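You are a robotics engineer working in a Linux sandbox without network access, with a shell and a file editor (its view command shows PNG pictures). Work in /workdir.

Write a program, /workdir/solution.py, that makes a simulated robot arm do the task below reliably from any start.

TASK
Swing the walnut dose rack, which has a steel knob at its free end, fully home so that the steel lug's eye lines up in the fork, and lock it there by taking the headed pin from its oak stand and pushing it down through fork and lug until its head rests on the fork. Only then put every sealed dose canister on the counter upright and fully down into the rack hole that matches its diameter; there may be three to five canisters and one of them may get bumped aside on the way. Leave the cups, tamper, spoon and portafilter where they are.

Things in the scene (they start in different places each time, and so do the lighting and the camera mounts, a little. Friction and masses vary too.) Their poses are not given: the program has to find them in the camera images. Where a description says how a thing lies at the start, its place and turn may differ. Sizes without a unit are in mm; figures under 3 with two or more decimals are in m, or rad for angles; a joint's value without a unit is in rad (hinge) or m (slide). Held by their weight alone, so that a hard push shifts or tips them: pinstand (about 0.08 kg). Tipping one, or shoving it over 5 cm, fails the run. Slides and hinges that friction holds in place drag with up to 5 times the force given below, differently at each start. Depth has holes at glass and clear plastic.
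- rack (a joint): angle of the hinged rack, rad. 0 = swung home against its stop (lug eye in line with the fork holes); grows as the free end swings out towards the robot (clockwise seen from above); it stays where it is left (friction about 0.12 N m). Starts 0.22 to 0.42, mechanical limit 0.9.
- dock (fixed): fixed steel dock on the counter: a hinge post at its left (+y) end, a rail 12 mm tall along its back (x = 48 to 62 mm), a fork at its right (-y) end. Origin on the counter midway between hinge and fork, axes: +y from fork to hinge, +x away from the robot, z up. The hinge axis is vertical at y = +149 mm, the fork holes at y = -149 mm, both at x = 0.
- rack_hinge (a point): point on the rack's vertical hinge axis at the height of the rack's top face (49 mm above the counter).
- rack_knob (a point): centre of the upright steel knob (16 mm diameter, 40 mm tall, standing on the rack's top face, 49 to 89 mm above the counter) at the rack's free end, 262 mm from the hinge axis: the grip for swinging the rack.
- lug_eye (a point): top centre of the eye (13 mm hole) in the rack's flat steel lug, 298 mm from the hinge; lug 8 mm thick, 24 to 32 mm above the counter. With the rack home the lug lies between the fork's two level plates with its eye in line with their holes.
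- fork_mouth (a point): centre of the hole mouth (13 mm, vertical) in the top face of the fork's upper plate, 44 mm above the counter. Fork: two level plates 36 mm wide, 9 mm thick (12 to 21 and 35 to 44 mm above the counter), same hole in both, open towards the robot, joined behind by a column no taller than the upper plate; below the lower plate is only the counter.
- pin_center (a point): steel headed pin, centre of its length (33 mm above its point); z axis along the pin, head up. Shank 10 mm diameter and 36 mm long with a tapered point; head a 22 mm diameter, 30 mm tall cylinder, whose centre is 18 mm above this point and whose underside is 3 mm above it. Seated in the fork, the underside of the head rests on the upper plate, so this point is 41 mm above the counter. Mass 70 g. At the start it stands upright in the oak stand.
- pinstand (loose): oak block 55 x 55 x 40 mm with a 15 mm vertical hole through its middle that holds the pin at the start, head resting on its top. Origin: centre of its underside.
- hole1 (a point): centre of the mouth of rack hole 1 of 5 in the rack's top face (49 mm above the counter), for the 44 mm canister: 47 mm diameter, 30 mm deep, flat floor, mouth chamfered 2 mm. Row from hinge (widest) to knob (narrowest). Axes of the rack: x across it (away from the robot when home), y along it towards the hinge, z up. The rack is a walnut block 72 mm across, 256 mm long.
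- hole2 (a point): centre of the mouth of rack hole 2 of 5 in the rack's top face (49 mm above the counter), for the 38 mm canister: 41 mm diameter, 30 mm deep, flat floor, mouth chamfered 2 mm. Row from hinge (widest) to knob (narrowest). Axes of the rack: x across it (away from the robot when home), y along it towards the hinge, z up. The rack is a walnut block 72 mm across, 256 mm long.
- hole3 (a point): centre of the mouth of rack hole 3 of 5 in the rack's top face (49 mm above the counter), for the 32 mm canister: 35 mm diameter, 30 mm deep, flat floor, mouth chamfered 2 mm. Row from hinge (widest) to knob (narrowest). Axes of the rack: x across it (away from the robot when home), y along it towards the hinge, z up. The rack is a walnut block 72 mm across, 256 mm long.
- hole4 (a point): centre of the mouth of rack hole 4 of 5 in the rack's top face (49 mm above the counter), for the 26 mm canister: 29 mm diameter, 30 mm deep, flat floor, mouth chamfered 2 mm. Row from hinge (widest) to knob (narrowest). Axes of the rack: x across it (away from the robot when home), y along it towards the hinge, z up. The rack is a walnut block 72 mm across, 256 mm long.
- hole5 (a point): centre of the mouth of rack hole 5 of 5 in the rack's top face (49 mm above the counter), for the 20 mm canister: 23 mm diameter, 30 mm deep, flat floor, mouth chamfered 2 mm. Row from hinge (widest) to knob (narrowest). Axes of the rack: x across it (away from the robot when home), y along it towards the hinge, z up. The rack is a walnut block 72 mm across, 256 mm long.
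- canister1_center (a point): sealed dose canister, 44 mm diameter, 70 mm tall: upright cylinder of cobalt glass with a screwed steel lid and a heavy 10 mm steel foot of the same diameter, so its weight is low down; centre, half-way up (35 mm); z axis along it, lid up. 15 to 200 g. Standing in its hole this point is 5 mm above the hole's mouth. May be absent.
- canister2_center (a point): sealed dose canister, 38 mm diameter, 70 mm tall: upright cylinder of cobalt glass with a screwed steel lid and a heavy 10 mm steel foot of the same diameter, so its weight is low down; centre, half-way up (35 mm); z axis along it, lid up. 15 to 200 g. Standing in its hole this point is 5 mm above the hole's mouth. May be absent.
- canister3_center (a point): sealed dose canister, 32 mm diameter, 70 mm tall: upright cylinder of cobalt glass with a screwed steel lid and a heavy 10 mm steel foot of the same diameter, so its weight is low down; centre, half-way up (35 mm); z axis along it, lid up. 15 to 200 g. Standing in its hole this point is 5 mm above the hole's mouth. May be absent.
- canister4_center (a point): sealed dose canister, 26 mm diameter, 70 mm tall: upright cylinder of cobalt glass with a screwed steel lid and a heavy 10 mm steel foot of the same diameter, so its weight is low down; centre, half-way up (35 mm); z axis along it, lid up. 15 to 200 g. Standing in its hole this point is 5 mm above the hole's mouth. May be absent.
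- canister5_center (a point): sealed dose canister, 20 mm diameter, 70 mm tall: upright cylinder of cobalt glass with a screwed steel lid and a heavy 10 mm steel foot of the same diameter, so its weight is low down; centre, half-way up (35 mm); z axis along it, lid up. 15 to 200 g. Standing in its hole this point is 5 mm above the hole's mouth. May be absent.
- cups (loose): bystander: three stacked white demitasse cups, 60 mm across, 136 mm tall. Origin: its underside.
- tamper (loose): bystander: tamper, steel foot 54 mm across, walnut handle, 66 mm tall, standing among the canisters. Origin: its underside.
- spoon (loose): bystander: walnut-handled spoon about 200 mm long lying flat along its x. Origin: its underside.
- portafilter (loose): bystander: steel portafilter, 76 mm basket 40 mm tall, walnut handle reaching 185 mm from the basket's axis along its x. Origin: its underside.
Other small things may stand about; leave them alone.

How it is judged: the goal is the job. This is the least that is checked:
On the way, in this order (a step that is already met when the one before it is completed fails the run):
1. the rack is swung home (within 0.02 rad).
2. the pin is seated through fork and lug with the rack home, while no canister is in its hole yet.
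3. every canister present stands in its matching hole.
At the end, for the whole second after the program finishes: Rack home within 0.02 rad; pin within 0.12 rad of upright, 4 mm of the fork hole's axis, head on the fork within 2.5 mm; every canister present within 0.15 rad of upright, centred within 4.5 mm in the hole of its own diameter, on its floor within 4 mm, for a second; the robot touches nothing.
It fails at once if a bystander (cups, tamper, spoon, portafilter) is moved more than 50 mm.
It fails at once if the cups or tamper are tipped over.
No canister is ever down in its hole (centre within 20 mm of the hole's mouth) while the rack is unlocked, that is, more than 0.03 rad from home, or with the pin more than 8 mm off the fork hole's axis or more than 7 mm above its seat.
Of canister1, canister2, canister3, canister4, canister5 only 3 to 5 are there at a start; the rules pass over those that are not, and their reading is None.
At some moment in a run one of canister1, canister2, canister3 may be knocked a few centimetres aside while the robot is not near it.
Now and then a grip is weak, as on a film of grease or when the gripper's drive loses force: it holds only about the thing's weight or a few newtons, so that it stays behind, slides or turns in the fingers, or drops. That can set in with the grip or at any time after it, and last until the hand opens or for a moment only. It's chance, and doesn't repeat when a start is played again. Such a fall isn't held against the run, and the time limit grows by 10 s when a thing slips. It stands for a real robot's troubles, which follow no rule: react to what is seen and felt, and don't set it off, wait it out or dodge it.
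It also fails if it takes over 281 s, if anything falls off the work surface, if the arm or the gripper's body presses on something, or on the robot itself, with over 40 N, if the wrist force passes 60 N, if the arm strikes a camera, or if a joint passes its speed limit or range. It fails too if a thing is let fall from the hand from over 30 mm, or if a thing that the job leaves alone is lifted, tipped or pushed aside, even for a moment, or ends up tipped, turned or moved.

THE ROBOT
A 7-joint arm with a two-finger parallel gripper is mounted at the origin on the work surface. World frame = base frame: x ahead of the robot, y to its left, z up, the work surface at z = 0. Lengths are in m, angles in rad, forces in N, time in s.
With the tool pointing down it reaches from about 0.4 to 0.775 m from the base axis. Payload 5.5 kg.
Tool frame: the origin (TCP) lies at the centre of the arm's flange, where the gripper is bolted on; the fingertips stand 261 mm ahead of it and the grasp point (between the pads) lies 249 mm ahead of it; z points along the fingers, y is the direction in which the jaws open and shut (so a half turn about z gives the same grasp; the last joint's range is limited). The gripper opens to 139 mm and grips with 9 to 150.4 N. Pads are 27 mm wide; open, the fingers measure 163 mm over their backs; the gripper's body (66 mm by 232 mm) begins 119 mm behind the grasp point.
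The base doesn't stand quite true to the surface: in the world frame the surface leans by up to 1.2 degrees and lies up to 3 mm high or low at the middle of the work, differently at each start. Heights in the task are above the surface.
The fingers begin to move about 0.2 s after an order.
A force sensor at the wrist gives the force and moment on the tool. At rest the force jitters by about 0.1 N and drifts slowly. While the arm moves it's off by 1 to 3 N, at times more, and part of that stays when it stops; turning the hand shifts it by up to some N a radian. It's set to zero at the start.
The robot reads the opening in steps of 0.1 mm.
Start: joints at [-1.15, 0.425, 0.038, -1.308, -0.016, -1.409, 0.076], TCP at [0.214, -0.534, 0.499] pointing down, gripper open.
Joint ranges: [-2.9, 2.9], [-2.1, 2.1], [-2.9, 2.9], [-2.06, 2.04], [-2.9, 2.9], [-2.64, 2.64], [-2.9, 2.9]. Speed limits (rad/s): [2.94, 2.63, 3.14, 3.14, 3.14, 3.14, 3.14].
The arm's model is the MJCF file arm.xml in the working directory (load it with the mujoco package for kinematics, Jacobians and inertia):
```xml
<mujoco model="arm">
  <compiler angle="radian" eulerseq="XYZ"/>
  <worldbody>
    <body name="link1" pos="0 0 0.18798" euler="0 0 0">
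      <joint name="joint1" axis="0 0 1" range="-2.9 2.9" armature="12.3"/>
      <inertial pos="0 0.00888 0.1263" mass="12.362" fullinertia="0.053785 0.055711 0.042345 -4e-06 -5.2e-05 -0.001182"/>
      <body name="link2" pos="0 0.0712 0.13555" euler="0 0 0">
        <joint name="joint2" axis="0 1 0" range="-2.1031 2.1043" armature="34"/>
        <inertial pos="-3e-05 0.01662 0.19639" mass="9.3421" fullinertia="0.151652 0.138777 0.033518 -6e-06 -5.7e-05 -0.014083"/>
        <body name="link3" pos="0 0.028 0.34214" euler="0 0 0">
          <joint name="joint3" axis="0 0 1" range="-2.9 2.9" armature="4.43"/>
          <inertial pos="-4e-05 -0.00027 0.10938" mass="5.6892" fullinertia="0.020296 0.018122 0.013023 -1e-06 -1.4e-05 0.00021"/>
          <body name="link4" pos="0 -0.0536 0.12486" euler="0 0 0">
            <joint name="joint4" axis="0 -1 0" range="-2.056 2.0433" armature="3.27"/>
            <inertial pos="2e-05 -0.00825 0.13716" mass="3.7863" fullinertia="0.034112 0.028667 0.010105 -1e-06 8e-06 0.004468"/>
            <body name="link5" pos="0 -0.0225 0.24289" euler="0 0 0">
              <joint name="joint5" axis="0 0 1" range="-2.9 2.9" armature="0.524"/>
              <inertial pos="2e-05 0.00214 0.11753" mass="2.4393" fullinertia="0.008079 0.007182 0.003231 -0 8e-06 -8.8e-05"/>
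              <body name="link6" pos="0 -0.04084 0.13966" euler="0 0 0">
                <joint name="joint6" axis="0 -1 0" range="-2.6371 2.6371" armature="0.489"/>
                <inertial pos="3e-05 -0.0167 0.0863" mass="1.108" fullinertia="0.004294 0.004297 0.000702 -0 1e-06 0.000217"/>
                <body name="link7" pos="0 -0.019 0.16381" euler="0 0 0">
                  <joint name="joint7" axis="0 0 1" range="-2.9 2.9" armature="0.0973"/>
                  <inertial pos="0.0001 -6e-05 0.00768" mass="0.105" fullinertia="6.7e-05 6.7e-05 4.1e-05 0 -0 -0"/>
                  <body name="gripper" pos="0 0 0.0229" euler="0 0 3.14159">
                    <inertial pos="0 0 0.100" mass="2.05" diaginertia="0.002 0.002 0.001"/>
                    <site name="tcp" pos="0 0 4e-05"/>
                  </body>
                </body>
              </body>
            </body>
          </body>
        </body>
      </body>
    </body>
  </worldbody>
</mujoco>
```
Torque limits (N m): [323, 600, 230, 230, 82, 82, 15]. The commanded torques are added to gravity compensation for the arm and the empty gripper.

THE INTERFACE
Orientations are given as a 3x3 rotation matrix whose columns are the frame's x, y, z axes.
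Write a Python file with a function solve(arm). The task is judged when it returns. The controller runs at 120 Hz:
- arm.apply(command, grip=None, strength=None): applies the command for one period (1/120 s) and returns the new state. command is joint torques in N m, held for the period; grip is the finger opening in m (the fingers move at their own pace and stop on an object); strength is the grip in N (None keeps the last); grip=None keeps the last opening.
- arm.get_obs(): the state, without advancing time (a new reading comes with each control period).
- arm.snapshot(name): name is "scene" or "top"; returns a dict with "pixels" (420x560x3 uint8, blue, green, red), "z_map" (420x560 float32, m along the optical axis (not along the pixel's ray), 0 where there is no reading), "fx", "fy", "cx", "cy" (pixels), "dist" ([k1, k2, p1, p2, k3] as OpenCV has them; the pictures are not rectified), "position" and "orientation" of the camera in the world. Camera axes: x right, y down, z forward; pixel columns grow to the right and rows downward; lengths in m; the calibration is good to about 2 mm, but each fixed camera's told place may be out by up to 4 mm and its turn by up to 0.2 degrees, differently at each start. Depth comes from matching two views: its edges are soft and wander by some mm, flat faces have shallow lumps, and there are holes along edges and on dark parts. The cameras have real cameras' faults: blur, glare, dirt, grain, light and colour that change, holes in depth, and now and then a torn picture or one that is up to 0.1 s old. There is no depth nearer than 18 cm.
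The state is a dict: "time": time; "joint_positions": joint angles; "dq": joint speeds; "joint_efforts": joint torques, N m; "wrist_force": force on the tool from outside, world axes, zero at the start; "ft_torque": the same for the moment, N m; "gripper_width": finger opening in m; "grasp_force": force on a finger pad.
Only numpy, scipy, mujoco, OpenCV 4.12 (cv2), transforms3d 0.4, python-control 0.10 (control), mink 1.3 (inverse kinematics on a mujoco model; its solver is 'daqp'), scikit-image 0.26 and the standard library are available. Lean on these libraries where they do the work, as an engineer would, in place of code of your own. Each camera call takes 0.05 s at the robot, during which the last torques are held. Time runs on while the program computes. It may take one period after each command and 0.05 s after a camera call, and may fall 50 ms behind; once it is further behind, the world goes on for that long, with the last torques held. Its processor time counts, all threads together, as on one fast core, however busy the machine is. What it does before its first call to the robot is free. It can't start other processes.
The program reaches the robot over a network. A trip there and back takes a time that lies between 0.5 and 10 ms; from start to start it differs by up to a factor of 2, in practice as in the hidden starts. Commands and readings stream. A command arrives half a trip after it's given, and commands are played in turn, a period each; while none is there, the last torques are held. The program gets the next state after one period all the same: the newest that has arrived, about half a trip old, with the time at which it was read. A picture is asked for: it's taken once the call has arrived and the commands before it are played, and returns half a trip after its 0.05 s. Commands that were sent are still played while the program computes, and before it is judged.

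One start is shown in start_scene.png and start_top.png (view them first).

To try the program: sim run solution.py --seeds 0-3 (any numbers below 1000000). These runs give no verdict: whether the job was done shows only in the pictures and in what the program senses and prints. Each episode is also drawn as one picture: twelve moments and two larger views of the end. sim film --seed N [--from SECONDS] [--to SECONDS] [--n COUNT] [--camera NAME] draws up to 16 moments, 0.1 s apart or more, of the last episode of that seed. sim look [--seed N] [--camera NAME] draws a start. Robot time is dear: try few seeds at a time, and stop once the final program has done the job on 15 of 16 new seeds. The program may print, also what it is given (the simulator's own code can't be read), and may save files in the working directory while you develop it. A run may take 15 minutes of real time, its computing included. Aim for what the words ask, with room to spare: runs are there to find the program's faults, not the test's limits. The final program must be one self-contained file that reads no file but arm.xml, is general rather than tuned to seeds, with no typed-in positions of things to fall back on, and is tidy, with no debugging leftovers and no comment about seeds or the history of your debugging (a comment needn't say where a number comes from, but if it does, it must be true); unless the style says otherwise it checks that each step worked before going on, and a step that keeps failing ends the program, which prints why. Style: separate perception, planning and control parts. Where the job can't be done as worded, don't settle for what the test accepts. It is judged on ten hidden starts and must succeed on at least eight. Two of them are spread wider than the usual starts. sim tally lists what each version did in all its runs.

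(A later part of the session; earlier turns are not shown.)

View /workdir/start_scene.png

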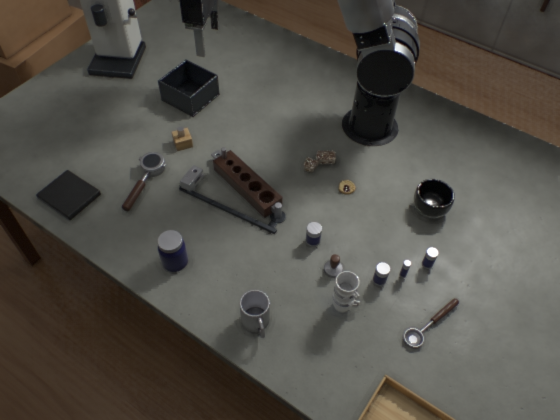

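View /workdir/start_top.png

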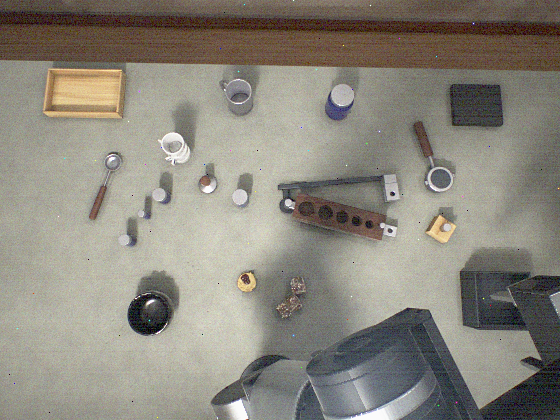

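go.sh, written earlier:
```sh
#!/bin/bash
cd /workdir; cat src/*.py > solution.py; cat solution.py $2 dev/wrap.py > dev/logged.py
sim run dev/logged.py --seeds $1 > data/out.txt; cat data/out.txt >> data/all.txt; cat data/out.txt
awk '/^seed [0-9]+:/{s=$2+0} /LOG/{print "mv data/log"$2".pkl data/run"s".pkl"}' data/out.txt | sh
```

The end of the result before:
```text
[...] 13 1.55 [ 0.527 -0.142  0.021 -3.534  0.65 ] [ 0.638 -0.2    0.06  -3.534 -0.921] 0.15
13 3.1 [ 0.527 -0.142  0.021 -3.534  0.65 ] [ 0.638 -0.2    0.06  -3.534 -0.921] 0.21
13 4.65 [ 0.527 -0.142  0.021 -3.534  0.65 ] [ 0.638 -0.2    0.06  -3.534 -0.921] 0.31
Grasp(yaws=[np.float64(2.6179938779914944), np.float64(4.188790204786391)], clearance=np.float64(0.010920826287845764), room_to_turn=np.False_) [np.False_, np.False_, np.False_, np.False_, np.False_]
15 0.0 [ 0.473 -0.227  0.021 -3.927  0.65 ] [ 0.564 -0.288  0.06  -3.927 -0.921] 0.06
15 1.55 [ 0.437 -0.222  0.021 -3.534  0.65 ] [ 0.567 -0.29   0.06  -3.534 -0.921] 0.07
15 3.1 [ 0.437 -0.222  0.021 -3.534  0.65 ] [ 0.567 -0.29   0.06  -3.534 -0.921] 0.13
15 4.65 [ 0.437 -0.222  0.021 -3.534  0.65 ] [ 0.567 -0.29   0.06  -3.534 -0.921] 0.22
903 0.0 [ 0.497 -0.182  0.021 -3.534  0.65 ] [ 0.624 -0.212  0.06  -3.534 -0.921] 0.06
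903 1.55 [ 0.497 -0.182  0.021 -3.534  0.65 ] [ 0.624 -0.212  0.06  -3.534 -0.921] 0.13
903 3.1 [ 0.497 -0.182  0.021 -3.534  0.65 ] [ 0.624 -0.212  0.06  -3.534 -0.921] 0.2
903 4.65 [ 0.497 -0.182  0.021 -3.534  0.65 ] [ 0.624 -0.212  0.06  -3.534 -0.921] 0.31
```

```bash
cd /workdir; dev/go.sh 13,15 dev/inj.py
```

```text
seed 13: ran (240.05 s, 11.36 s of it while the program computed)
  peaks (forces smoothed over 0.04 s; joint_speed as a share of its limit): {'wrist_N': 26.39, 'joint_speed': 1.01}
  printed:
       3.1 s  found the rack 0.23 rad from home
      18.1 s  touch corrects the cameras by [-2.9 -1.5 -0.4] mm
      30.9 s  the rack is home 0.0069 0.0058
    INJ drop pin
      45.8 s  could not lock the rack: inj
      49.5 s  the pin has fallen
    INJ offset [-0.  0.]
      75.7 s  insert False [-0.06 -0.03  6.41] [-0.2 -0.1  0.2]
      87.3 s  the rack is locked
    INJ on rack
     102.7 s  could not load a canister: the grip weakened or the load caught, so it was put down
    INJ offset [-0.00137273 -0.00244041]
     124.1 s  insert True [ 0.82  1.29 -0.62] [-0.   0.   6.1]
     125.2 s  the 32 mm canister stands in hole 3
    INJ offset [4.99929318e-03 8.40695024e-05]
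     145.0 s  insert True [ 0.21 -0.05 29.1 ] [ 1.  -0.3  6.8]
     146.5 s  insert True [ 3.   -0.15 29.38] [-0.8  0.2  6.7]
     147.9 s  insert True [ 1.54  2.61 29.34] [-0.6 -0.4  7.3]
     151.7 s  insert True [-3.98  0.47 -0.53] [-0.4  0.1  5. ]
     152.9 s  the 38 mm canister stands in hole 2
    INJ lay
     178.0 s  could not load a canister: inj
     182.6 s  a canister has fallen
     225.0 s  the grip on the canister is weak: gripping again
    INJ offset [-0.00155787  0.0025638 ]
     232.6 s  insert True [ 1.08 -1.52 -0.44] [-0.5 -0.1  6.2]
     233.8 s  the 20 mm canister stands in hole 5
     237.1 s  done: the rack is locked and holds 3 canisters
    LOG 81731
seed 15: ran (238.07 s, 10.3 s of it while the program computed)
  peaks (forces smoothed over 0.04 s; joint_speed as a share of its limit): {'wrist_N': 31.51, 'joint_speed': 0.95}
  printed:
       3.2 s  found the rack 0.33 rad from home
      18.0 s  touch corrects the cameras by [ 1.1 -2.7 -2.4] mm
      31.0 s  the rack is home -0.0007 0.0105
    INJ drop pin
      46.5 s  could not lock the rack: inj
      49.5 s  the pin has fallen
      56.6 s  the grip on the fallen part is weak: gripping again
    INJ offset [-0.  0.]
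      77.4 s  insert False [ 0.02 -0.    6.46] [ 0.1 -0.1 -0. ]
      88.6 s  the rack is locked
      98.8 s  the grip on the canister is weak: gripping again
    INJ on rack
     106.3 s  could not load a canister: inj
    INJ offset [-0.00137273 -0.00244041]
     125.5 s  insert True [ 0.62  1.22 -0.15] [-0.7  0.5  6.2]
     126.6 s  the 38 mm canister stands in hole 2
    INJ lay
     150.3 s  could not load a canister: inj
    INJ offset [4.99929318e-03 8.40695024e-05]
     170.9 s  insert True [ 0.11 -0.15 30.37] [ 0.1 -0.2  6.8]
     172.2 s  insert True [ 3.01 -0.06 30.52] [-0.6 -0.1  6. ]
     173.6 s  insert True [ 1.59  2.52 30.49] [-0.3 -0.4  7.3]
     175.0 s  insert True [-1.48  2.47 30.39] [-0.2  0.   5.3]
     178.3 s  insert True [-4.78 -0.91  0.63] [-0.2 -0.1  6.1]
     179.5 s  the 20 mm canister stands in hole 5
     182.4 s  a canister has fallen
    INJ offset [-0.00155787  0.0025638 ]
     231.7 s  insert True [ 0.63 -1.55  0.41] [-0.5 -0.8  7.8]
     232.9 s  the 26 mm canister stands in hole 4
     235.8 s  done: the rack is locked and holds 3 canisters
    LOG 10501
seed 13 drawn, picture: /workdir/pics/film_38_13.png
seed 15 drawn, picture: /workdir/pics/film_38_15.png
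2 run
```

```bash
cd /workdir; cat > dev/pk.py <<'E'
import pickle,numpy as np,sys
np.set_printoptions(precision=2,suppress=True,linewidth=170)
for s in sys.argv[1:]:
    L=pickle.load(open(f'data/run{s}/L.pkl','rb'));v=np.diff(L[:,21:28],axis=0)/np.maximum(np.diff(L[:,0]),.008)[:,None]
    last=-9
    for i in np.flatnonzero((abs(v).max(1)>1.9)|(np.linalg.norm(L[1:,9:12],axis=1)>14)):
        if L[i,0]-last>1:print(s,L[i,0].round(1),'pose',L[i,1:6],'q',L[i,21:28],'v',abs(v[i:i+60]).max(0),'F',abs(L[i:i+60,9:12]).max(0),'dt',np.diff(L[i-10:i+5,0]).max().round(3))
        last=L[i,0]
E
python dev/pk.py 13 15
```

View /workdir/pics/film_38_15.png

```text
13 26.4 pose [ 0.65 -0.15  0.08 -0.05  0.  ] q [-0.19  0.75  0.   -1.25  0.   -1.16 -1.7 ] v [0.   0.01 0.   0.02 0.   0.02 0.02] F [ 5.95  1.79 17.6 ] dt 0.008
13 146.3 pose [ 0.66 -0.    0.1  -0.06  0.  ] q [ 0.05  0.72 -0.   -1.22  0.01 -1.21 -1.47] v [0.   0.02 0.   0.03 0.01 0.06 0.  ] F [ 3.78  0.57 14.82] dt 0.008
13 147.7 pose [ 0.66  0.    0.1  -0.06  0.  ] q [ 0.05  0.71 -0.   -1.23  0.01 -1.21 -1.46] v [0.   0.02 0.01 0.03 0.01 0.05 0.01] F [ 3.68  1.77 16.31] dt 0.008
13 213.9 pose [ 0.18 -0.54  0.24 -5.65 -0.  ] q [-1.18  0.44 -0.01 -1.3  -0.   -1.41  2.89] v [1.4  1.08 3.16 1.16 2.05 0.36 0.4 ] F [33.17 10.96 12.06] dt 0.008
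15 24.6 pose [ 0.54 -0.24  0.08 -0.26  0.  ] q [-0.37  0.6   0.   -1.52  0.02 -1.02 -1.69] v [0.02 0.09 0.   0.17 0.   0.08 0.18] F [ 1.34  1.22 17.05] dt 0.008
15 196.0 pose [ 0.47 -0.03  0.19 -1.3   0.19] q [-0.06  0.11 -0.   -1.92  0.1  -0.94 -0.38] v [2.78 0.38 2.46 0.49 0.93 0.59 2.22] F [ 5.41 18.68  2.02] dt 0.008
15 214.1 pose [ 0.18 -0.53  0.24 -5.65 -0.  ] q [-1.17  0.45 -0.03 -1.32  0.03 -1.39  2.88] v [0.82 0.85 2.73 1.02 1.26 0.35 0.11] F [15.24  6.33  5.35] dt 0.008
```

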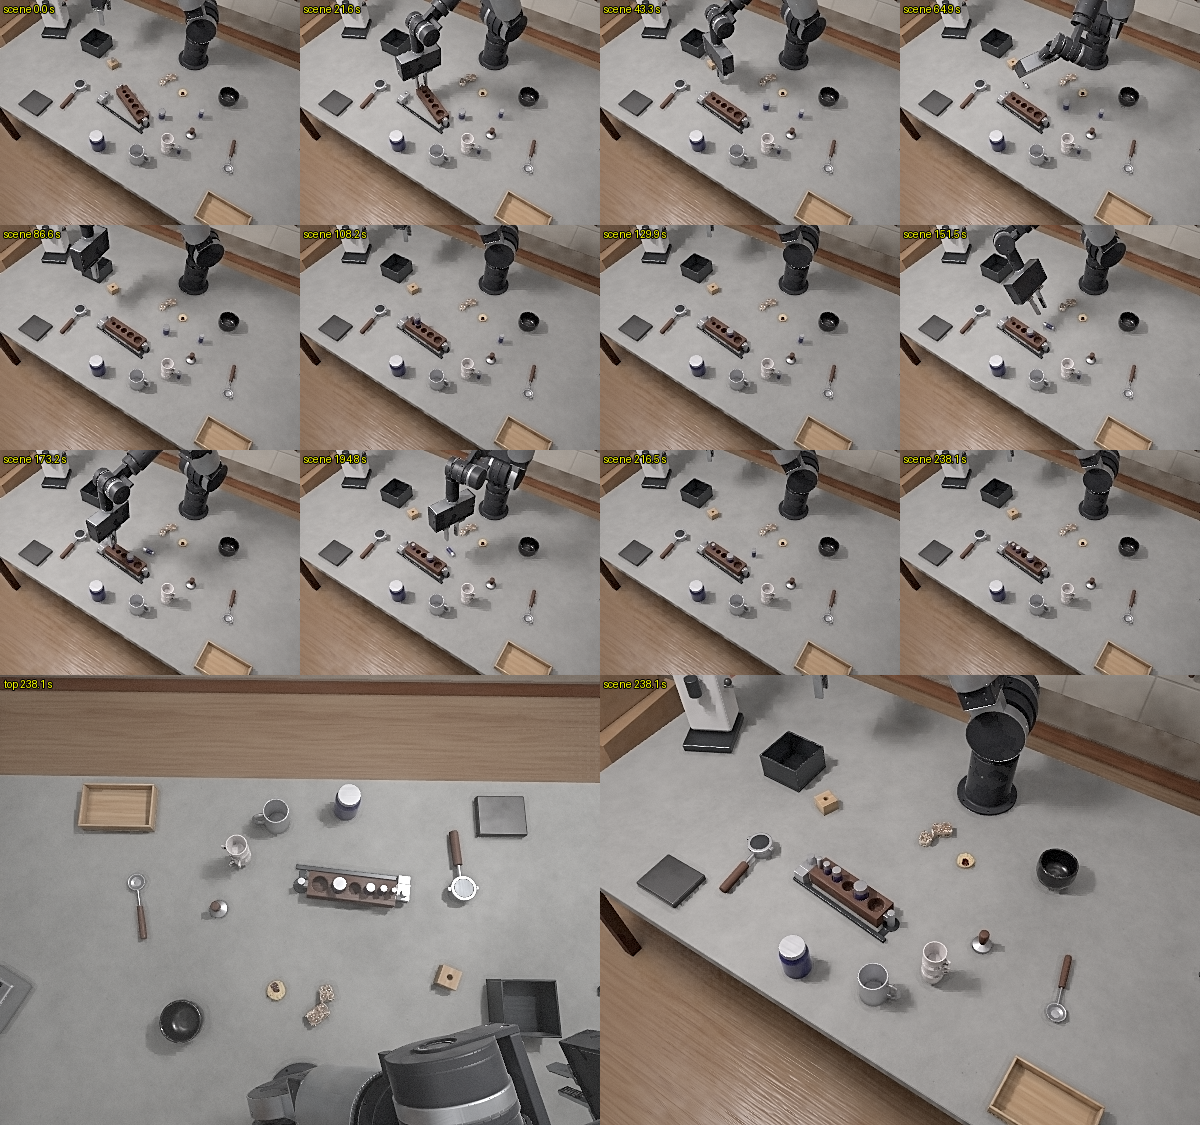

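```bash
cd /workdir; python - <<'E'
import re
p='src/d_ctl.py';s=open(p).read()
a=s.index("    def nearest_yaw");b=s.index("    def run(")
s=s[:a]+'''    def nearest_yaw(self, xy, yaw):
        """The equivalent yaw that turns the last joint least and keeps it well within its range."""
        now = wrist_angle(self.target, self.target[3])
        yaws = yaw % np.pi + np.pi * np.arange(-3, 2)
        wrist = wrist_angle(xy, yaws)
        return yaws[np.argmin(np.abs(wrist - now) + 10 * np.maximum(np.abs(wrist) - 2.3, 0))]

'''+s[b:]
s=s.replace("azimuth - poses[0][3] - np.pi / 2])","wrist_angle(poses[0], poses[0][3])])")
a=s.index("    def travel(");b=s.index("    def slide(")
s=s[:a]+'''    def travel(self, pose):
        """Take the empty hand up, around the base above everything, and down to a pose."""
        if self.target[2] < TRAVEL_HEIGHT - 0.001:
            self.follow(overhead(self.target), 0.3)
        start, end = (np.r_[np.hypot(*p[:2]), np.arctan2(p[1], p[0]), p[2:]] for p in (self.target, overhead(pose)))

        def arc(u):
            radius, azimuth, *rest = start + u * (end - start)
            return np.r_[radius * heading(azimuth), rest]

        change = end - start
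        self.run(arc, np.abs([*change[:3] / [0.5, 1.1, 0.4], (change[3] - change[1]) / 1.6]).max(), 0.7)
        if pose[2] < TRAVEL_HEIGHT:
            self.follow(pose, 0.25)

'''+s[b:]
s=s.replace('''        change = np.clip(self.kinematics.towards(self.joints, self.target) - self.joints,
                         -2.2 * PERIOD, 2.2 * PERIOD)
''','''        change = self.kinematics.towards(self.joints, self.target) - self.joints
        change /= max(1.0, np.abs(change).max() / (TOP_SPEED * PERIOD))
''').replace("LIGHT_GRIP, KNOB_GRIP, FIRM_GRIP =","TOP_SPEED = 2.0   # rad/s, of any joint\nLIGHT_GRIP, KNOB_GRIP, FIRM_GRIP =")
s=s.replace("nonlocal angle, radius\n","nonlocal angle, radius, z\n").replace("-4, 4)\n","-4, 4)\n            z += 0.0001 * PERIOD * np.clip(self.force[2], -8, 8)\n").replace("goal + 0.04","goal + 0.05")
open(p,'w').write(s)
p='src/c_plan.py';s=open(p).read()
s=s.replace('''def obstacles(''','''def overhead(pose):
    """The pose above this one from which the empty hand can travel."""
    return hand_pose(pose[:2], max(pose[2], TRAVEL_HEIGHT), pose[3])


def wrist_angle(xy, yaw):
    """About where the last joint stands when the hand points down at xy."""
    return np.arctan2(xy[1], xy[0]) - yaw - np.pi / 2


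def obstacles(''')
s=s.replace('''        if (abs(np.arctan2(xy[1], xy[0]) - yaw - np.pi / 2) < 2.6 and hand_fits(heights, grip, opening)
                and hand_fits(heights, held + [0, 0, 0.017, 0, 0], opening) and can_follow([*poses, retreat])):''','''        if (abs(wrist_angle(xy, yaw)) < 2.6 and hand_fits(heights, grip, opening)
                and hand_fits(heights, held + [0, 0, 0.017, 0, 0], opening)
                and can_follow([overhead(poses[0]), *poses, retreat, overhead(retreat)])):''')
open(p,'w').write(s)
p='src/e_job.py';s=open(p).read()
s=re.sub(r'            self.say\(f"insert .*\n','',s)
s=s.replace('''f"the rack is home {felt-rack.home:.4f} {seen-felt:.4f}"''','"the rack is home"').replace("max(abs(felt - rack.home), abs(seen - rack.home)) > 0.025","max(abs(felt - rack.home), abs(seen - felt)) > 0.03")
s=s.replace('self.shots("scene", 2)','self.shots("scene", 3)').replace("error.min() < 0.002","error.min() < 0.0024").replace("error.min() >= 0.002","error.min() >= 0.0024")
s=s.replace("        robot.move_z(max(robot.target[2], 0.07))\n        robot.opening =","        robot.opening =")
open(p,'w').write(s)
E
cat src/*.py > solution.py; awk 'length>110' solution.py | wc -l; python -m pyflakes solution.py; sed -n '/^# Planning/,$p' solution.py | head -330
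```

```bash
cd /workdir; cat src/e_job.py
```

```text
17
# Planning
# ---------------------------------------------------------------------------------------------

TRAVEL_HEIGHT = 0.19   # of the grasp point: the fingertips pass over the stack of cups
GRIP_DEPTH = 0.014     # of the grasp point below the top of what is held
LEAN = 0.65            # tilt at which a fallen thing is gripped; a quarter turn then stands it up
JAW_GAP = 0.008        # between each open finger and the thing to be picked


def hand_pose(xy, z, yaw, tilt=0.0):
    return np.array([*xy, z, yaw, tilt])


def hand_rotation(pose):
    return Rotation.from_euler("ZXY", [pose[3] - np.pi / 2, 0, np.pi + pose[4]]).as_matrix()


def overhead(pose):
    """The pose above this one from which the empty hand can travel."""
    return hand_pose(pose[:2], max(pose[2], TRAVEL_HEIGHT), pose[3])


def wrist_angle(xy, yaw):
    """About where the last joint stands when the hand points down at xy."""
    return np.arctan2(xy[1], xy[0]) - yaw - np.pi / 2


def obstacles(scene, without):
    """Height map of everything but one of the loose parts."""
    heights = scene.clutter.copy()
    for thing in [*scene.canisters, scene.pin]:
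        if thing is not None and thing is not without:
            paint(heights, thing)
    return heights


def finger_clearance(heights, thing, yaws):
    """For each yaw, the distance from the open hand, lowered around a thing, to any obstacle."""
    grasp = thing.top - GRIP_DEPTH
    clearance = np.full(len(yaws), 0.04)
    pedestal = heights[cell_of(thing.xy)]
    fingers = (PAD_WIDTH / 2, thing.diameter / 2 + JAW_GAP + FINGER_THICKNESS)
    for half_size, lowest in ((fingers, grasp - TIP_LENGTH), (np.divide(BODY_SIZE, 2), grasp + BODY_SETBACK)):
        points = GRID[heights > max(lowest - 0.015, pedestal)] - thing.xy
        points = points[np.linalg.norm(points, axis=1) < np.hypot(*half_size) + 0.04]
        if len(points):
            local = np.abs([points @ heading(yaws + np.pi / 2), points @ heading(yaws)])
            outside = local - np.reshape(half_size, (2, 1, 1))
            distance = np.linalg.norm(np.maximum(outside, 0), axis=0) + np.minimum(outside.max(0), 0)
            clearance = np.minimum(clearance, distance.min(0))
    return clearance


@dataclass
class Grasp:
    yaws: list           # at which to squeeze, in turn
    clearance: float
    room_to_turn: bool   # whether the hand can turn between squeezes without being raised


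def plan_grasp(scene, thing):
    """Two squeezes at right angles centre a thing in the hand in both directions.

    Where there is no room for that there is only one. The first leaves the thing in view of the
    scene camera.
    """
    yaws = np.linspace(0, np.pi, 36, endpoint=False)
    single = finger_clearance(obstacles(scene, thing), thing, yaws)
    double = np.minimum(single, np.roll(single, len(yaws) // 2))
    sight = scene.views[1].position[:2] - thing.xy
    broadside = 1 - np.abs(sight @ heading(yaws)) / np.linalg.norm(sight)
    if double.max() > 0.008:
        best = np.argmax(double + 0.004 * broadside)
        return Grasp([yaws[best], yaws[best] + np.pi / 2], double[best], single.min() > 0.012)
    best = np.argmax(single)
    return Grasp([yaws[best]], single[best], False)


def easiest_canister(scene):
    """One left on top of the rack, or else the one with most room around it."""
    def ease(canister):
        grasp = plan_grasp(scene, canister)
        return canister.top, len(grasp.yaws), round(grasp.clearance, 3), -np.linalg.norm(canister.xy - WORK_MIDDLE[:2])
    return max(scene.canisters, key=ease)


def is_free(heights, xy, radius):
    """Whether nothing stands on the counter within a radius."""
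    near = tuple(slice(max(i - 40, 0), i + 41) for i in cell_of(xy))
    return heights[near][np.linalg.norm(GRID[near] - xy, axis=-1) < radius].max() < 0.009


def grown(heights, radius, cell):
    size = 2 * int(np.ceil(radius / cell)) + 1
    return cv2.dilate(heights, cv2.getStructuringElement(cv2.MORPH_ELLIPSE, (size, size)))


def plan_carry(heights, start, goal, diameter, hang):
    """Path (x, y, z) of the grasp point for a load that hangs `hang` below it.

    The path goes around things rather than over them and stays low, so that a load that slips
    has little way to fall and nothing to fall on.
    """
    coarse = ndimage.maximum_filter(heights, 2)[::2, ::2].copy()
    below = grown(heights, diameter / 2 + 0.006, CELL)[::2, ::2]
    finger_reach = np.hypot(diameter / 2 + FINGER_THICKNESS, PAD_WIDTH / 2)
    floor = np.maximum.reduce([
        below + hang + np.where(below > 0, 0.018, 0.010),
        grown(coarse, finger_reach + 0.004, 2 * CELL) + TIP_LENGTH + 0.015,
        grown(coarse, np.hypot(*BODY_SIZE) / 2, 2 * CELL) - BODY_SETBACK + 0.025])
    radius = np.linalg.norm(GRID[::2, ::2], axis=-1)
    excess = floor - floor.min()
    cost = (1 + 60 * excess + 150 * ndimage.gaussian_filter(excess, 3) + 4 * (below > 0)
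            + 50 * ((radius < REACH[0] + 0.02) | (radius > REACH[1])))
    cells, _ = route_through_array(cost, *(tuple(np.array(cell_of(p)) // 2) for p in (start, goal)))

    track = np.r_[[start], GRID[::2, ::2][tuple(np.transpose(cells))][1:-1], [goal]]
    track = np.pad(track, ((20, 20), (0, 0)), "reflect", reflect_type="odd")
    track = ndimage.gaussian_filter1d(track, 4, axis=0)[20:-20]
    z = ndimage.maximum_filter1d(floor[tuple(i // 2 for i in cell_of(track))], 9)
    along = np.r_[0, np.cumsum(np.linalg.norm(np.diff(track, axis=0), axis=1))]
    z = np.max(z - 1.5 * np.abs(along[:, None] - along), axis=1)
    return np.c_[track, ndimage.gaussian_filter1d(z, 2.5)]


def search_pattern():
    """Offsets at which to try a hole: its expected place, then two rings around it."""
    return np.r_[[[0, 0]], 0.003 * ring(6), 0.006 * ring(10)]


def box(*spans):
    return np.stack(np.meshgrid(*(np.linspace(a, b, int((b - a) / 0.008) + 2) for a, b in spans)), -1).reshape(-1, 3)


def hand_fits(heights, pose, opening):
    """Whether the hand, open or shut, and the wrist keep clear of obstacles at a pose."""
    half_size = np.array([PAD_WIDTH / 2, opening / 2 + FINGER_THICKNESS]) + 0.003
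    fingers = box(*zip(-half_size, half_size), (-BODY_SETBACK, TIP_LENGTH))
    body = box(*((-size / 2 - 0.01, size / 2 + 0.01) for size in BODY_SIZE), (-GRASP_OFFSET, 0.015 - BODY_SETBACK))
    wrist = box((-0.06, 0.06), (-0.06, 0.06), (-0.35, -GRASP_OFFSET))
    points = np.r_[fingers, body, wrist] @ hand_rotation(pose).T + pose[:3]
    below = heights[cell_of(points[:, :2])]
    return not np.any((below > 0.009) & (points[:, 2] < below + 0.005))


def without_fallen(scene, earlier, thing):
    """Height map of everything but a fallen thing."""
    along, across = (np.abs((GRID - thing.xy) @ heading(thing.angle + turn)) for turn in (0, np.pi / 2))
    footprint = (along < thing.length / 2 + 0.015) & (across < thing.diameter / 2 + 0.015)
    return obstacles(replace(scene, clutter=np.where(footprint, earlier.clutter, scene.clutter)), None)


def plan_righting(heights, thing, can_follow, stand=None):
    """Poses that stand a fallen thing up, or None: reach, grip, lift, turn, and hold upright.

    `stand` is where its lower end is to go, by default on the counter where it lies.
    """
    axis, hang = heading(thing.angle), thing.length - GRIP_DEPTH
    xy = thing.xy + axis * (thing.length / 2 - GRIP_DEPTH)
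    z = max(thing.diameter / 2, 0.003 + np.hypot(TIP_LENGTH, PAD_WIDTH / 2))
    upright = np.r_[xy, hang] if stand is None else stand + np.r_[axis * (thing.diameter / 2 - z), hang]
    high = upright[2] + (0.03 if stand is None else 0.07)
    opening = thing.diameter + 3 * JAW_GAP
    for half_turns in range(-4, 3):
        yaw, sign = thing.angle + np.pi / 2 + half_turns * np.pi, (-1) ** (half_turns % 2)
        grip = hand_pose(xy, z, yaw, sign * LEAN)
        held = hand_pose(upright[:2], upright[2], yaw, sign * (LEAN - np.pi / 2))
        poses = [grip - np.r_[0.06 * hand_rotation(grip)[:, 2], 0, 0], grip,
                 hand_pose(xy, high, *grip[3:]), hand_pose(held[:2], high, *held[3:]), held]
        retreat = held - np.r_[0.05 * hand_rotation(held)[:, 2], 0, 0]
        if (abs(wrist_angle(xy, yaw)) < 2.6 and hand_fits(heights, grip, opening)
                and hand_fits(heights, held + [0, 0, 0.017, 0, 0], opening)
                and can_follow([overhead(poses[0]), *poses, retreat, overhead(retreat)])):
            return poses
    return None


def plan_relaying(heights, thing, can_follow, stand=None):
    """A better place for a fallen thing: poses to grip and lay it down, the opening, and plan_righting()."""
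    z = max(thing.diameter / 2, TIP_LENGTH + 0.004)
    head = thing.length / 2 - HEAD_HEIGHT / 2
    grips = [(shift, np.pi / 2, thing.diameter) for shift in ((0, -0.015, head) if stand is None else (head,))]
    for (shift, turn, width), gap in product([*grips, (0, 0, thing.length)], (JAW_GAP, 0.005)):
        pick = hand_pose(thing.xy + shift * heading(thing.angle), z, thing.angle + turn)
        if hand_fits(heights, pick, width + 2 * gap):
            break
    else:
        raise Failure("there is no room for the fingers beside the fallen part")

    places = [replace(thing, xy=np.array([x, y]), angle=angle)
              for x in np.arange(REACH[0] + 0.03, REACH[1] - 0.15, 0.03) for y in np.arange(-0.32, 0.33, 0.04)
              for angle in np.arange(-np.pi, np.pi, np.pi / 8)
              if abs(np.cos(angle - np.arctan2(y, x))) < 0.45]
    places.sort(key=lambda p: np.linalg.norm(p.xy - thing.xy) - 0.05 * np.cos(p.angle - thing.angle))
    for place in places:
        if is_free(heights, place.xy, 0.06) and (righting := plan_righting(heights, place, can_follow, stand)):
            put = hand_pose(place.xy + shift * heading(place.angle), z, place.angle + turn)
            for first, second in sorted(product(range(-4, 3), repeat=2), key=lambda n: abs(
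                    pick[3] - put[3] + np.pi * (n[0] - n[1]))):
                poses = [pick + [0, 0, 0, first * np.pi, 0], put + [0, 0, 0, second * np.pi, 0]]
                if (first - second) % 2 == 0 and can_follow(poses):
                    return *poses, width, width + 2 * gap, righting
    raise Failure("there is no room to stand the fallen part up")


# ---------------------------------------------------------------------------------------------
# Control
# ---------------------------------------------------------------------------------------------

STIFFNESS, DAMPING, INTEGRAL_RATE = 784.0, 42.0, 6.0   # per unit of inertia
JOINT_FRICTION = np.array([4.5, 11.0, 2.9, 3.0, 0.95, 1.45, 0.25])   # N m, measured on the arm
TOP_SPEED = 2.0   # rad/s, of any joint
LIGHT_GRIP, KNOB_GRIP, FIRM_GRIP = 12.0, 20.0, 45.0
PAD_GIVE = 0.0009   # how much narrower than a thing the jaws read when they grip it


class Kinematics:
    """The arm's model: from hand poses to joint angles and back, and its inertia."""

    def __init__(self):
        self.model = mujoco.MjModel.from_xml_path("arm.xml")
        self.model.site("tcp").pos[2] += GRASP_OFFSET
        self.model.opt.gravity[:] = 0
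        self.data = mujoco.MjData(self.model)
        self.frame = Frame(np.eye(3), np.zeros(3))
        self.configuration = mink.Configuration(self.model)
        self.hand = mink.FrameTask("tcp", "site", position_cost=1.0, orientation_cost=0.1)
        self.elbow = mink.PostureTask(self.model, cost=[0, 0, 0.005, 0, 0, 0, 0], gain=0.01)
        self.elbow.set_target(np.zeros(7))
        self.limits = [mink.ConfigurationLimit(self.model, min_distance_from_limits=0.03)]

    def towards(self, joints, pose):
        """One step of inverse kinematics."""
        self.hand.set_target(mink.SE3.from_rotation_and_translation(
            mink.SO3.from_matrix(self.frame.rotation @ hand_rotation(pose)),
            self.frame.rotation @ pose[:3] + self.frame.origin))
        self.configuration.update(joints)
        return joints + mink.solve_ik(self.configuration, [self.hand, self.elbow], 1.0, "daqp",
                                      damping=1e-7, limits=self.limits)

    def can_follow(self, poses):
        """Whether the arm, elbow up, can move through the poses and keep well off its limits."""
        azimuth = np.arctan2(poses[0][1], poses[0][0])
        joints = np.array([azimuth, 0.5, 0, -1.4, 0, -1.25, wrist_angle(poses[0], poses[0][3])])
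        margin = self.model.jnt_range[:, 1] - [0.2, 0.2, 2.6, 0.04, 0.2, 0.2, 0.15]
        waypoints = [self.pose(joints), *poses]
        waypoints[0][3] = poses[0][3]
        for start, end in zip(waypoints, waypoints[1:]):
            for pose in np.linspace(start, end, 20):
                if np.any(np.abs(joints) > margin) or joints[3] > -0.35 or joints[5] > -0.3:
                    return False
                joints = self.towards(joints, pose)
        return True

    def pose(self, joints):
        """The hand's pose, leaving out its tilt."""
        self.data.qpos[:] = joints
        mujoco.mj_kinematics(self.model, self.data)
        site = self.data.site("tcp")
        jaws = self.frame.rotation.T @ site.xmat.reshape(3, 3)[:, 1]
        point = self.frame.rotation.T @ (site.xpos - self.frame.origin)
        return np.r_[point, np.arctan2(jaws[1], jaws[0]), 0.0]

    def torque(self, joints, speeds, accelerations):
        """Inverse dynamics without gravity, which the robot compensates itself."""
        self.data.qpos[:], self.data.qvel[:], self.data.qacc[:] = joints, speeds, accelerations
        mujoco.mj_inverse(self.model, self.data)
        return self.data.qfrc_inverse.copy()


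class Robot:
    """Joint servo, and the free and force-guided motions built on it."""

    def __init__(self, arm):
        self.arm = arm
        self.kinematics = Kinematics()
        self.state = arm.get_obs()
        self.joints = np.array(self.state["joint_positions"])
        self.speeds, self.accelerations, self.integral = np.zeros((3, 7))
        self.target = self.kinematics.pose(self.joints)
        self.opening, self.strength = self.width, LIGHT_GRIP
        self.reading, self.bias = np.zeros((2, 3))
        self.resting = True

    @property
    def time(self):
        return self.state["time"]

    @property
    def width(self):
        return self.state["gripper_width"]

    @property
    def grip_is_weak(self):
        return self.state["grasp_force"] < 0.75 * self.strength

    @property
    def force(self):
        return self.kinematics.frame.rotation.T @ (self.reading - self.bias)

    @property
    def position(self):
        return self.kinematics.pose(self.state["joint_positions"])[:3]

    def adopt_frame(self, frame):
        """Ease over from the base frame to the counter frame, squaring the hand up with it."""
        turn = Rotation.from_matrix(frame.rotation).as_rotvec()

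        def blend(u):
            self.kinematics.frame = Frame(Rotation.from_rotvec(u * turn).as_matrix(), u * frame.origin)
            return self.target

        self.run(blend, 0.1, 0.3)

    def shift_frame(self, offset):
        """Move the frame that poses refer to, while the hand stays where it is."""
        frame = self.kinematics.frame
        self.kinematics.frame = Frame(frame.rotation, frame.origin + frame.rotation @ offset)
        self.target[:3] -= offset

    def step(self, pose):
        """Track a hand pose for one period. Returns how many periods that took."""
        began, advance = self.time, pose - self.target
        rested, self.resting = self.resting, False
        self.target = np.array(pose)
        change = self.kinematics.towards(self.joints, self.target) - self.joints
        change /= max(1.0, np.abs(change).max() / (TOP_SPEED * PERIOD))
        self.accelerations += 0.5 * (np.clip((change / PERIOD - self.speeds) / PERIOD, -8, 8)
                                     - self.accelerations)
        self.speeds = change / PERIOD
```

```text
# ---------------------------------------------------------------------------------------------
# The job
# ---------------------------------------------------------------------------------------------

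ATTEMPTS = 4
CANISTER_HANG = CANISTER_HEIGHT - GRIP_DEPTH   # from the grasp point down to the load's lower end
PIN_HANG = PIN_LENGTH - GRIP_DEPTH
HOVER = TIP_LENGTH + 0.007                     # of the grasp point above a thing's top


class Job:
    def __init__(self, arm):
        self.arm = arm
        self.robot = Robot(arm)
        start = self.robot.target
        aside = np.hypot(*start[:2]) * heading(np.arctan2(start[1], start[0]) + np.copysign(0.18, start[1]))
        self.lookout = hand_pose(aside, start[2], start[3])
        self.camera_frame = self.scene_shift = self.rack = self.first_look = None
        self.scene = None            # the last look, for as long as nothing has been touched
        self.canister_count = 3
        self.seated = set()          # holes whose canister was felt to stand on the floor
        self.last_hole = None        # the hole that a canister was last taken to
        self.pin_seated = False

    def run(self):
        self.attempt("find the rack", self.find_rack)
        self.attempt("feel for the rack", self.calibrate)
        self.attempt("swing the rack home", self.swing_home)
        self.repeat("lock the rack", self.lock, ATTEMPTS)
        self.repeat("load a canister", self.load, len(DIAMETERS) + ATTEMPTS)
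        self.say(f"done: the rack is locked and holds {len(self.seated)} canisters")

    def attempt(self, name, step):
        for _ in range(ATTEMPTS):
            try:
                return step()
            except Failure as failure:
                self.say(f"could not {name}: {failure}")
                self.scene = None
        raise Stuck(f"could not {name} in {ATTEMPTS} attempts")

    def repeat(self, name, step, rounds):
        if not any(self.attempt(name, step) for _ in range(rounds)):
            raise Stuck(f"tried to {name} {rounds} times and it is still not finished")

    def say(self, message):
        print(f"{self.robot.time:6.1f} s  {message}")

    # Looking

    def shots(self, camera, count):
        self.robot.rest()
        return [self.arm.snapshot(camera) for _ in range(count)]

    def look(self):
        """Survey the counter, with the arm out of the cameras' way."""
        if self.scene is None:
            xy = self.lookout[:2]
            self.robot.travel(hand_pose(xy, self.lookout[2], self.robot.nearest_yaw(xy, self.lookout[3])))
            self.scene = survey([View(self.shots("top", 5), self.camera_frame),
                                 View(self.shots("scene", 5), self.camera_frame, self.scene_shift)], self.rack)
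            self.first_look = self.first_look or self.scene
            self.canister_count = max(self.canister_count, len(self.scene.canisters) + len(self.seated))
        return self.scene

    def find_rack(self):
        """Set up the counter frame, find the rack and line the scene camera up with the top one."""
        top_shots, scene_shots = self.shots("top", 7), self.shots("scene", 5)
        self.camera_frame = counter_frame(top_shots[:3])
        top, scene = View(top_shots, self.camera_frame), View(scene_shots, self.camera_frame)
        self.rack = fit_rack(top, search_rack(top))
        self.rack.home = fit_home(top, self.rack)
        self.scene_shift = self.rack.point(0.15) - fit_rack(scene, self.rack).point(0.15)
        self.robot.adopt_frame(self.camera_frame)
        self.say(f"found the rack {self.rack.home - self.rack.angle:.2f} rad from home")

    # Feeling

    def hover(self, xy, z, yaw, opening):
        """Bring the empty hand to a place above a thing."""
        robot = self.robot
        self.scene, robot.opening = None, opening
        pose = hand_pose(xy, z, robot.nearest_yaw(xy, yaw))
        if np.linalg.norm(xy - robot.target[:2]) > 0.02 or robot.target[4]:
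            robot.travel(pose)
        else:
            robot.follow(pose, 0.12)
        robot.open(opening)

    def straddle(self, offset, name):
        """Move the open fingers in around a thing."""
        start = self.robot.target
        self.robot.tare()
        if not self.robot.slide(offset, 0.035, 3.5):
            self.robot.follow(start, 0.08)
            raise Failure(f"the fingers met something on the way to {name}")

    def feel_top(self, xy, top, yaw, margin):
        """Press the shut fingers on a thing. Returns how much higher than `top` it ends up."""
        robot = self.robot
        self.hover(xy, top + TIP_LENGTH + margin, yaw, 0.0)
        robot.tare()
        touched = robot.press(top + TIP_LENGTH - 0.012, 8.0, 0.018, top + TIP_LENGTH + 0.008)
        excess = robot.position[2] - TIP_LENGTH - top
        robot.move_z(robot.target[2] + 0.012)
        if not touched:
            raise Failure("nothing was felt under the fingers")
        return excess

    def feel_side(self, post, yaw, depth, name):
        """Close the jaws on a fixed Upright. Returns its offset along them from where it was seen."""
        robot = self.robot
        self.hover(post.xy, post.top + HOVER, yaw, post.diameter + 0.032)
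        self.straddle([0, 0, TIP_LENGTH - HOVER - depth], name)
        robot.tare()
        width = robot.squeeze(LIGHT_GRIP, give=0.002)
        offset = (robot.position[:2] - post.xy) @ heading(yaw) * heading(yaw)
        robot.release()
        robot.move_z(post.top + HOVER)
        if abs(width - post.diameter) > 0.003:
            raise Failure(f"{name} was not between the fingers")
        return np.r_[offset, 0]

    def calibrate(self):
        """Take out the cameras' error of some millimetres by feeling the knob and the hinge post."""
        robot, rack = self.robot, self.rack
        knob = Upright(rack.point(KNOB_ARM), KNOB_DIAMETER, KNOB_TOP)
        post = Upright(rack.hinge, POST_DIAMETER, POST_TOP)
        robot.shift_frame([0, 0, self.feel_top(knob.xy, knob.top, rack.angle, 0.014)])
        robot.shift_frame(self.feel_side(knob, rack.angle, 0.02, "the knob"))
        robot.shift_frame(self.feel_side(post, rack.angle + np.pi / 2, 0.009, "the hinge post"))
        error = robot.kinematics.frame.origin - self.camera_frame.origin
        self.say(f"touch corrects the cameras by {np.round(1000 * error, 1)} mm")

    # The rack

    def swing_home(self):
        robot, rack = self.robot, self.rack
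        self.hover(rack.point(KNOB_ARM), KNOB_TOP + HOVER, rack.angle + np.pi / 2, KNOB_DIAMETER + 0.024)
        self.straddle([0, 0, -HOVER - GRIP_DEPTH], "the knob")
        robot.tare()
        stopped = (abs(robot.squeeze(KNOB_GRIP) - KNOB_DIAMETER) < 0.002
                   and robot.swing(rack.hinge, KNOB_ARM, rack.home)
                   and abs(robot.width - KNOB_DIAMETER) < 0.002)
        felt = np.arctan2(*(robot.position[:2] - rack.hinge)[::-1])
        robot.release()
        robot.move_z(KNOB_TOP + HOVER)

        rack.angle = felt
        top = self.look().views[0]
        seen = fit_rack(top, rack if stopped else search_rack(top)).angle
        if not stopped or max(abs(felt - rack.home), abs(seen - felt)) > 0.03:
            rack.angle, self.first_look = seen, None
            raise Failure("it was not felt and seen at its stop")
        self.say("the rack is home")
        rack.home = felt

    # Picking and placing

    def pick(self, scene, thing, diameters, name):
        """Centre a standing thing between the fingers and grip it. Returns its diameter."""
        robot = self.robot
        grasp = plan_grasp(scene, thing)
        if grasp.clearance < 0.001:
            raise Failure(f"there is no room for the fingers beside {name}")
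        self.hover(thing.xy, thing.top + HOVER + 0.03, grasp.yaws[0], thing.diameter + 2 * JAW_GAP)
        if has_moved(scene.views[1], View(self.shots("scene", 3), self.camera_frame, self.scene_shift), thing):
            raise Failure(f"{name} has moved")
        for turn, yaw in enumerate(grasp.yaws):
            if turn:
                robot.release()
            if turn and grasp.room_to_turn:
                robot.follow(hand_pose(thing.xy, robot.target[2], robot.nearest_yaw(thing.xy, yaw)), 0.1)
            else:
                robot.move_z(thing.top + HOVER)
                if turn:
                    self.hover(thing.xy, thing.top + HOVER, yaw, robot.opening)
                self.straddle([0, 0, -HOVER - GRIP_DEPTH], name)
            diameter = self.grip(diameters, name, firmly=yaw == grasp.yaws[-1])
        return diameter

    def grip(self, diameters, name, firmly=True):
        """Close on what is between the fingers. Returns which of the diameters it has."""
        robot = self.robot
        opening = robot.width
        for _ in range(ATTEMPTS):
            width = robot.squeeze(FIRM_GRIP if firmly else LIGHT_GRIP)
            error = np.abs(np.asarray(diameters) - PAD_GIVE - width)
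            if error.min() < 0.0024 and not (firmly and robot.grip_is_weak):
                return diameters[error.argmin()]
            robot.release((opening - width) / 2)
            if error.min() >= 0.0024:
                raise Failure(f"the fingers closed to {1000 * width:.1f} mm instead of on {name}")
            self.say(f"the grip on {name} is weak: gripping again")
        raise Failure(f"the grip on {name} stays weak")

    def set_down(self, z):
        """Lower the load until it bears on something, with the grasp point near z, and let go."""
        self.robot.tare()
        self.robot.press(z - 0.002, 3.0, 0.02)
        self.robot.release()

    def carry(self, heights, goal, yaw, size, hang, stands_anywhere):
        """Take the load to above `goal`. If the grip weakens, put it down again where that is safe."""
        robot = self.robot
        start, width = robot.target, robot.width
        robot.rest()
        path = plan_carry(heights, start[:2], goal, size, hang)
        yaws = np.linspace(start[3], yaw, len(path))
        poses = np.c_[path, yaws, np.zeros(len(path))]
        robot.tare()

        def lost():
            return robot.width < width - 0.003

        def struck(limit):
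            return np.linalg.norm(robot.force) > limit

        def trouble():
            return lost() or struck(12) or robot.grip_is_weak

        if robot.move_z(path[0, 2], 0.08, trouble) and robot.follow(poses[1:], 0.15, trouble):
            return
        if not lost():
            at_start = np.linalg.norm(robot.target[:2] - start[:2]) < 0.002
            if at_start or (stands_anywhere and is_free(heights, robot.target[:2], size / 2 + 0.005)):
                self.set_down(start[2] if at_start else hang)
                raise Failure("the grip weakened or the load caught, so it was put down")
            self.say("the load is unsteady and there is no place to put it down: going on")
            poses = poses[np.linalg.norm(path - robot.target[:3], axis=1).argmin():]
            if not robot.grip_is_weak:
                poses[:, 2] += 0.015
            robot.follow(poses[-max(len(poses) - 1, 1):], 0.12, lambda: lost() or struck(25))
        if lost():
            robot.hold(0.5)
            raise Failure("the load slipped out of the hand")
        if np.linalg.norm(robot.target[:2] - goal) > 0.005:
            raise Stuck("something is in the load's way")

    def insert(self, xy, mouth, seat, short=0.0):
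        """Lower the load into a hole and let go. `mouth` and `seat` are heights of the grasp point.

        Returns whether it was felt to come to rest at its seat.
        """
        robot = self.robot
        width = robot.width
        for offset in search_pattern():
            robot.tare()
            if not robot.slide(np.r_[xy + offset - robot.target[:2], 0], 0.015, 4.0):
                break
            borne = robot.press(seat + short - 0.0025, 6.0, 0.022, seat + short + 0.004, give=0.002)
            if not borne or robot.position[2] < mouth - 0.008:
                break
            robot.move_z(robot.position[2] + 0.004)
        else:
            raise Stuck("the load does not go into its hole")
        if robot.width < width - 0.003:
            raise Failure("the load slipped out of the hand")
        seated = borne and abs(robot.position[2] - seat) < 0.002
        robot.release()
        robot.withdraw(GRIP_DEPTH + HOVER)
        return seated

    def across(self, xy):
        """The yaw that puts the fingers on either side of the row of holes."""
        return self.robot.nearest_yaw(xy, self.rack.home + np.pi / 2)

    def push_down(self, xy, top, name):
        """Press on something that stands in its hole, and check that it is fully down."""
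        excess = self.feel_top(xy, top, self.rack.home + np.pi / 2, 0.035)
        if abs(excess) > 0.002:
            raise Failure(f"{name} stands {1000 * excess:.1f} mm above its seat")

    def lock(self):
        """Do the next thing towards seating the pin. Returns True once it is seen to be there."""
        scene, rack = self.look(), self.rack
        if scene.pinned and self.pin_seated:
            self.say("the rack is locked")
            return True
        if scene.pin and not scene.pinned:
            self.pick(scene, scene.pin, [HEAD_DIAMETER], "the pin")
            self.carry(obstacles(scene, scene.pin), rack.fork, self.across(rack.fork), HEAD_DIAMETER, PIN_HANG, False)
            seated = self.insert(rack.fork, FORK_TOP + PIN_HANG, FORK_TOP + PIN_HANG - SHANK_LENGTH)
        elif not scene.pinned:
            seated = self.recover_pin(scene)
        else:
            seated = False
        if not seated:
            self.push_down(rack.fork, FORK_TOP + HEAD_HEIGHT, "the pin")
        self.pin_seated = True
        return False

    def load(self):
        """Do the next thing towards loading the rack. Returns True once it is seen to be full."""
        scene, rack = self.look(), self.rack
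        if not scene.pinned:
            raise Failure("the pin is not seen in the fork")
        filled = set(np.flatnonzero(scene.filled))
        empty = [d for hole, d in enumerate(DIAMETERS) if hole not in self.seated]
        clear = all(canister.top == CANISTER_HEIGHT for canister in scene.canisters)
        if clear and filled - self.seated:
            if filled - self.seated != {self.last_hole}:
                raise Failure("something stands in a hole that it was not meant for")
            hole, seated = self.last_hole, False
        elif scene.canisters and empty:
            canister = easiest_canister(scene)
            diameter = self.pick(scene, canister, empty, "the canister")
            hole = self.last_hole = np.argmin(np.abs(DIAMETERS - diameter))
            goal = rack.point(HOLE_ARMS[hole])
            self.carry(obstacles(scene, canister), goal, self.across(goal), diameter, CANISTER_HANG, True)
            seated = self.insert(goal, RACK_TOP + CANISTER_HANG, HOLE_FLOOR + CANISTER_HANG)
        elif len(self.seated) < self.canister_count and empty:
            self.recover_canister(scene, empty)
            return False
        elif filled != self.seated:
            raise Failure("a canister that was put in its hole is not seen there")
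        else:
            return True
        if not seated:
            self.push_down(rack.point(HOLE_ARMS[hole]), HOLE_FLOOR + CANISTER_HEIGHT, "the canister")
        self.seated.add(hole)
        self.say(f"the {1000 * DIAMETERS[hole]:.0f} mm canister stands in hole {hole + 1}")
        return False

    # Things that fell over

    def stand_up(self, scene, thing, stand=None):
        """Grip a fallen thing with a leaning hand and turn it upright, laying it elsewhere first if need be.

        Returns the pose at which it would rest on the counter, or on `stand`.
        """
        robot, name = self.robot, "the fallen part"
        heights = without_fallen(scene, self.first_look, thing)
        self.scene = None
        poses = plan_righting(heights, thing, robot.kinematics.can_follow, stand)
        if poses is None:
            pick, put, width, robot.opening, poses = plan_relaying(heights, thing, robot.kinematics.can_follow, stand)
            robot.travel(pick + [0, 0, 0.045, 0, 0])
            self.straddle([0, 0, -0.045], name)
            self.grip([width], name)
            self.carry(heights, put[:2], put[3], thing.length + 0.01, pick[2], True)
            self.set_down(put[2])
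        reach, grip, lifted, turned, held = poses
        robot.opening = thing.diameter + 3 * JAW_GAP
        robot.travel(reach)
        self.straddle(grip[:3] - reach[:3], name)
        self.grip([thing.diameter], name)
        robot.follow(lifted, 0.1)
        robot.follow(turned, 0.12)
        if robot.width < thing.diameter - 0.004:
            raise Failure(f"{name} slipped out of the hand")
        return held

    def recover_pin(self, scene):
        """Put the fallen pin into the fork, short of its seat: the leaning fingers are in the way."""
        self.say("the pin has fallen")
        pin = find_fallen(scene, self.first_look, [HEAD_DIAMETER], is_pin=True)
        held = self.stand_up(scene, pin, np.r_[self.rack.fork, FORK_TOP - SHANK_LENGTH])
        self.robot.move_z(held[2] + SHANK_LENGTH + 0.015)
        self.insert(held[:2], held[2] + SHANK_LENGTH, held[2], short=0.009)
        return False

    def recover_canister(self, scene, diameters):
        self.say("a canister has fallen")
        canister = find_fallen(scene, self.first_look, diameters, is_pin=False)
        self.set_down(self.stand_up(scene, canister)[2] - 0.008)
        self.robot.withdraw(0.05)


def solve(arm):
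    job = Job(arm)
    gc.disable()   # a collection in mid-motion would stall the servo
    try:
        job.run()
    except Stuck as reason:
        job.say(f"stopped: {reason}")
    finally:
        gc.enable()
```

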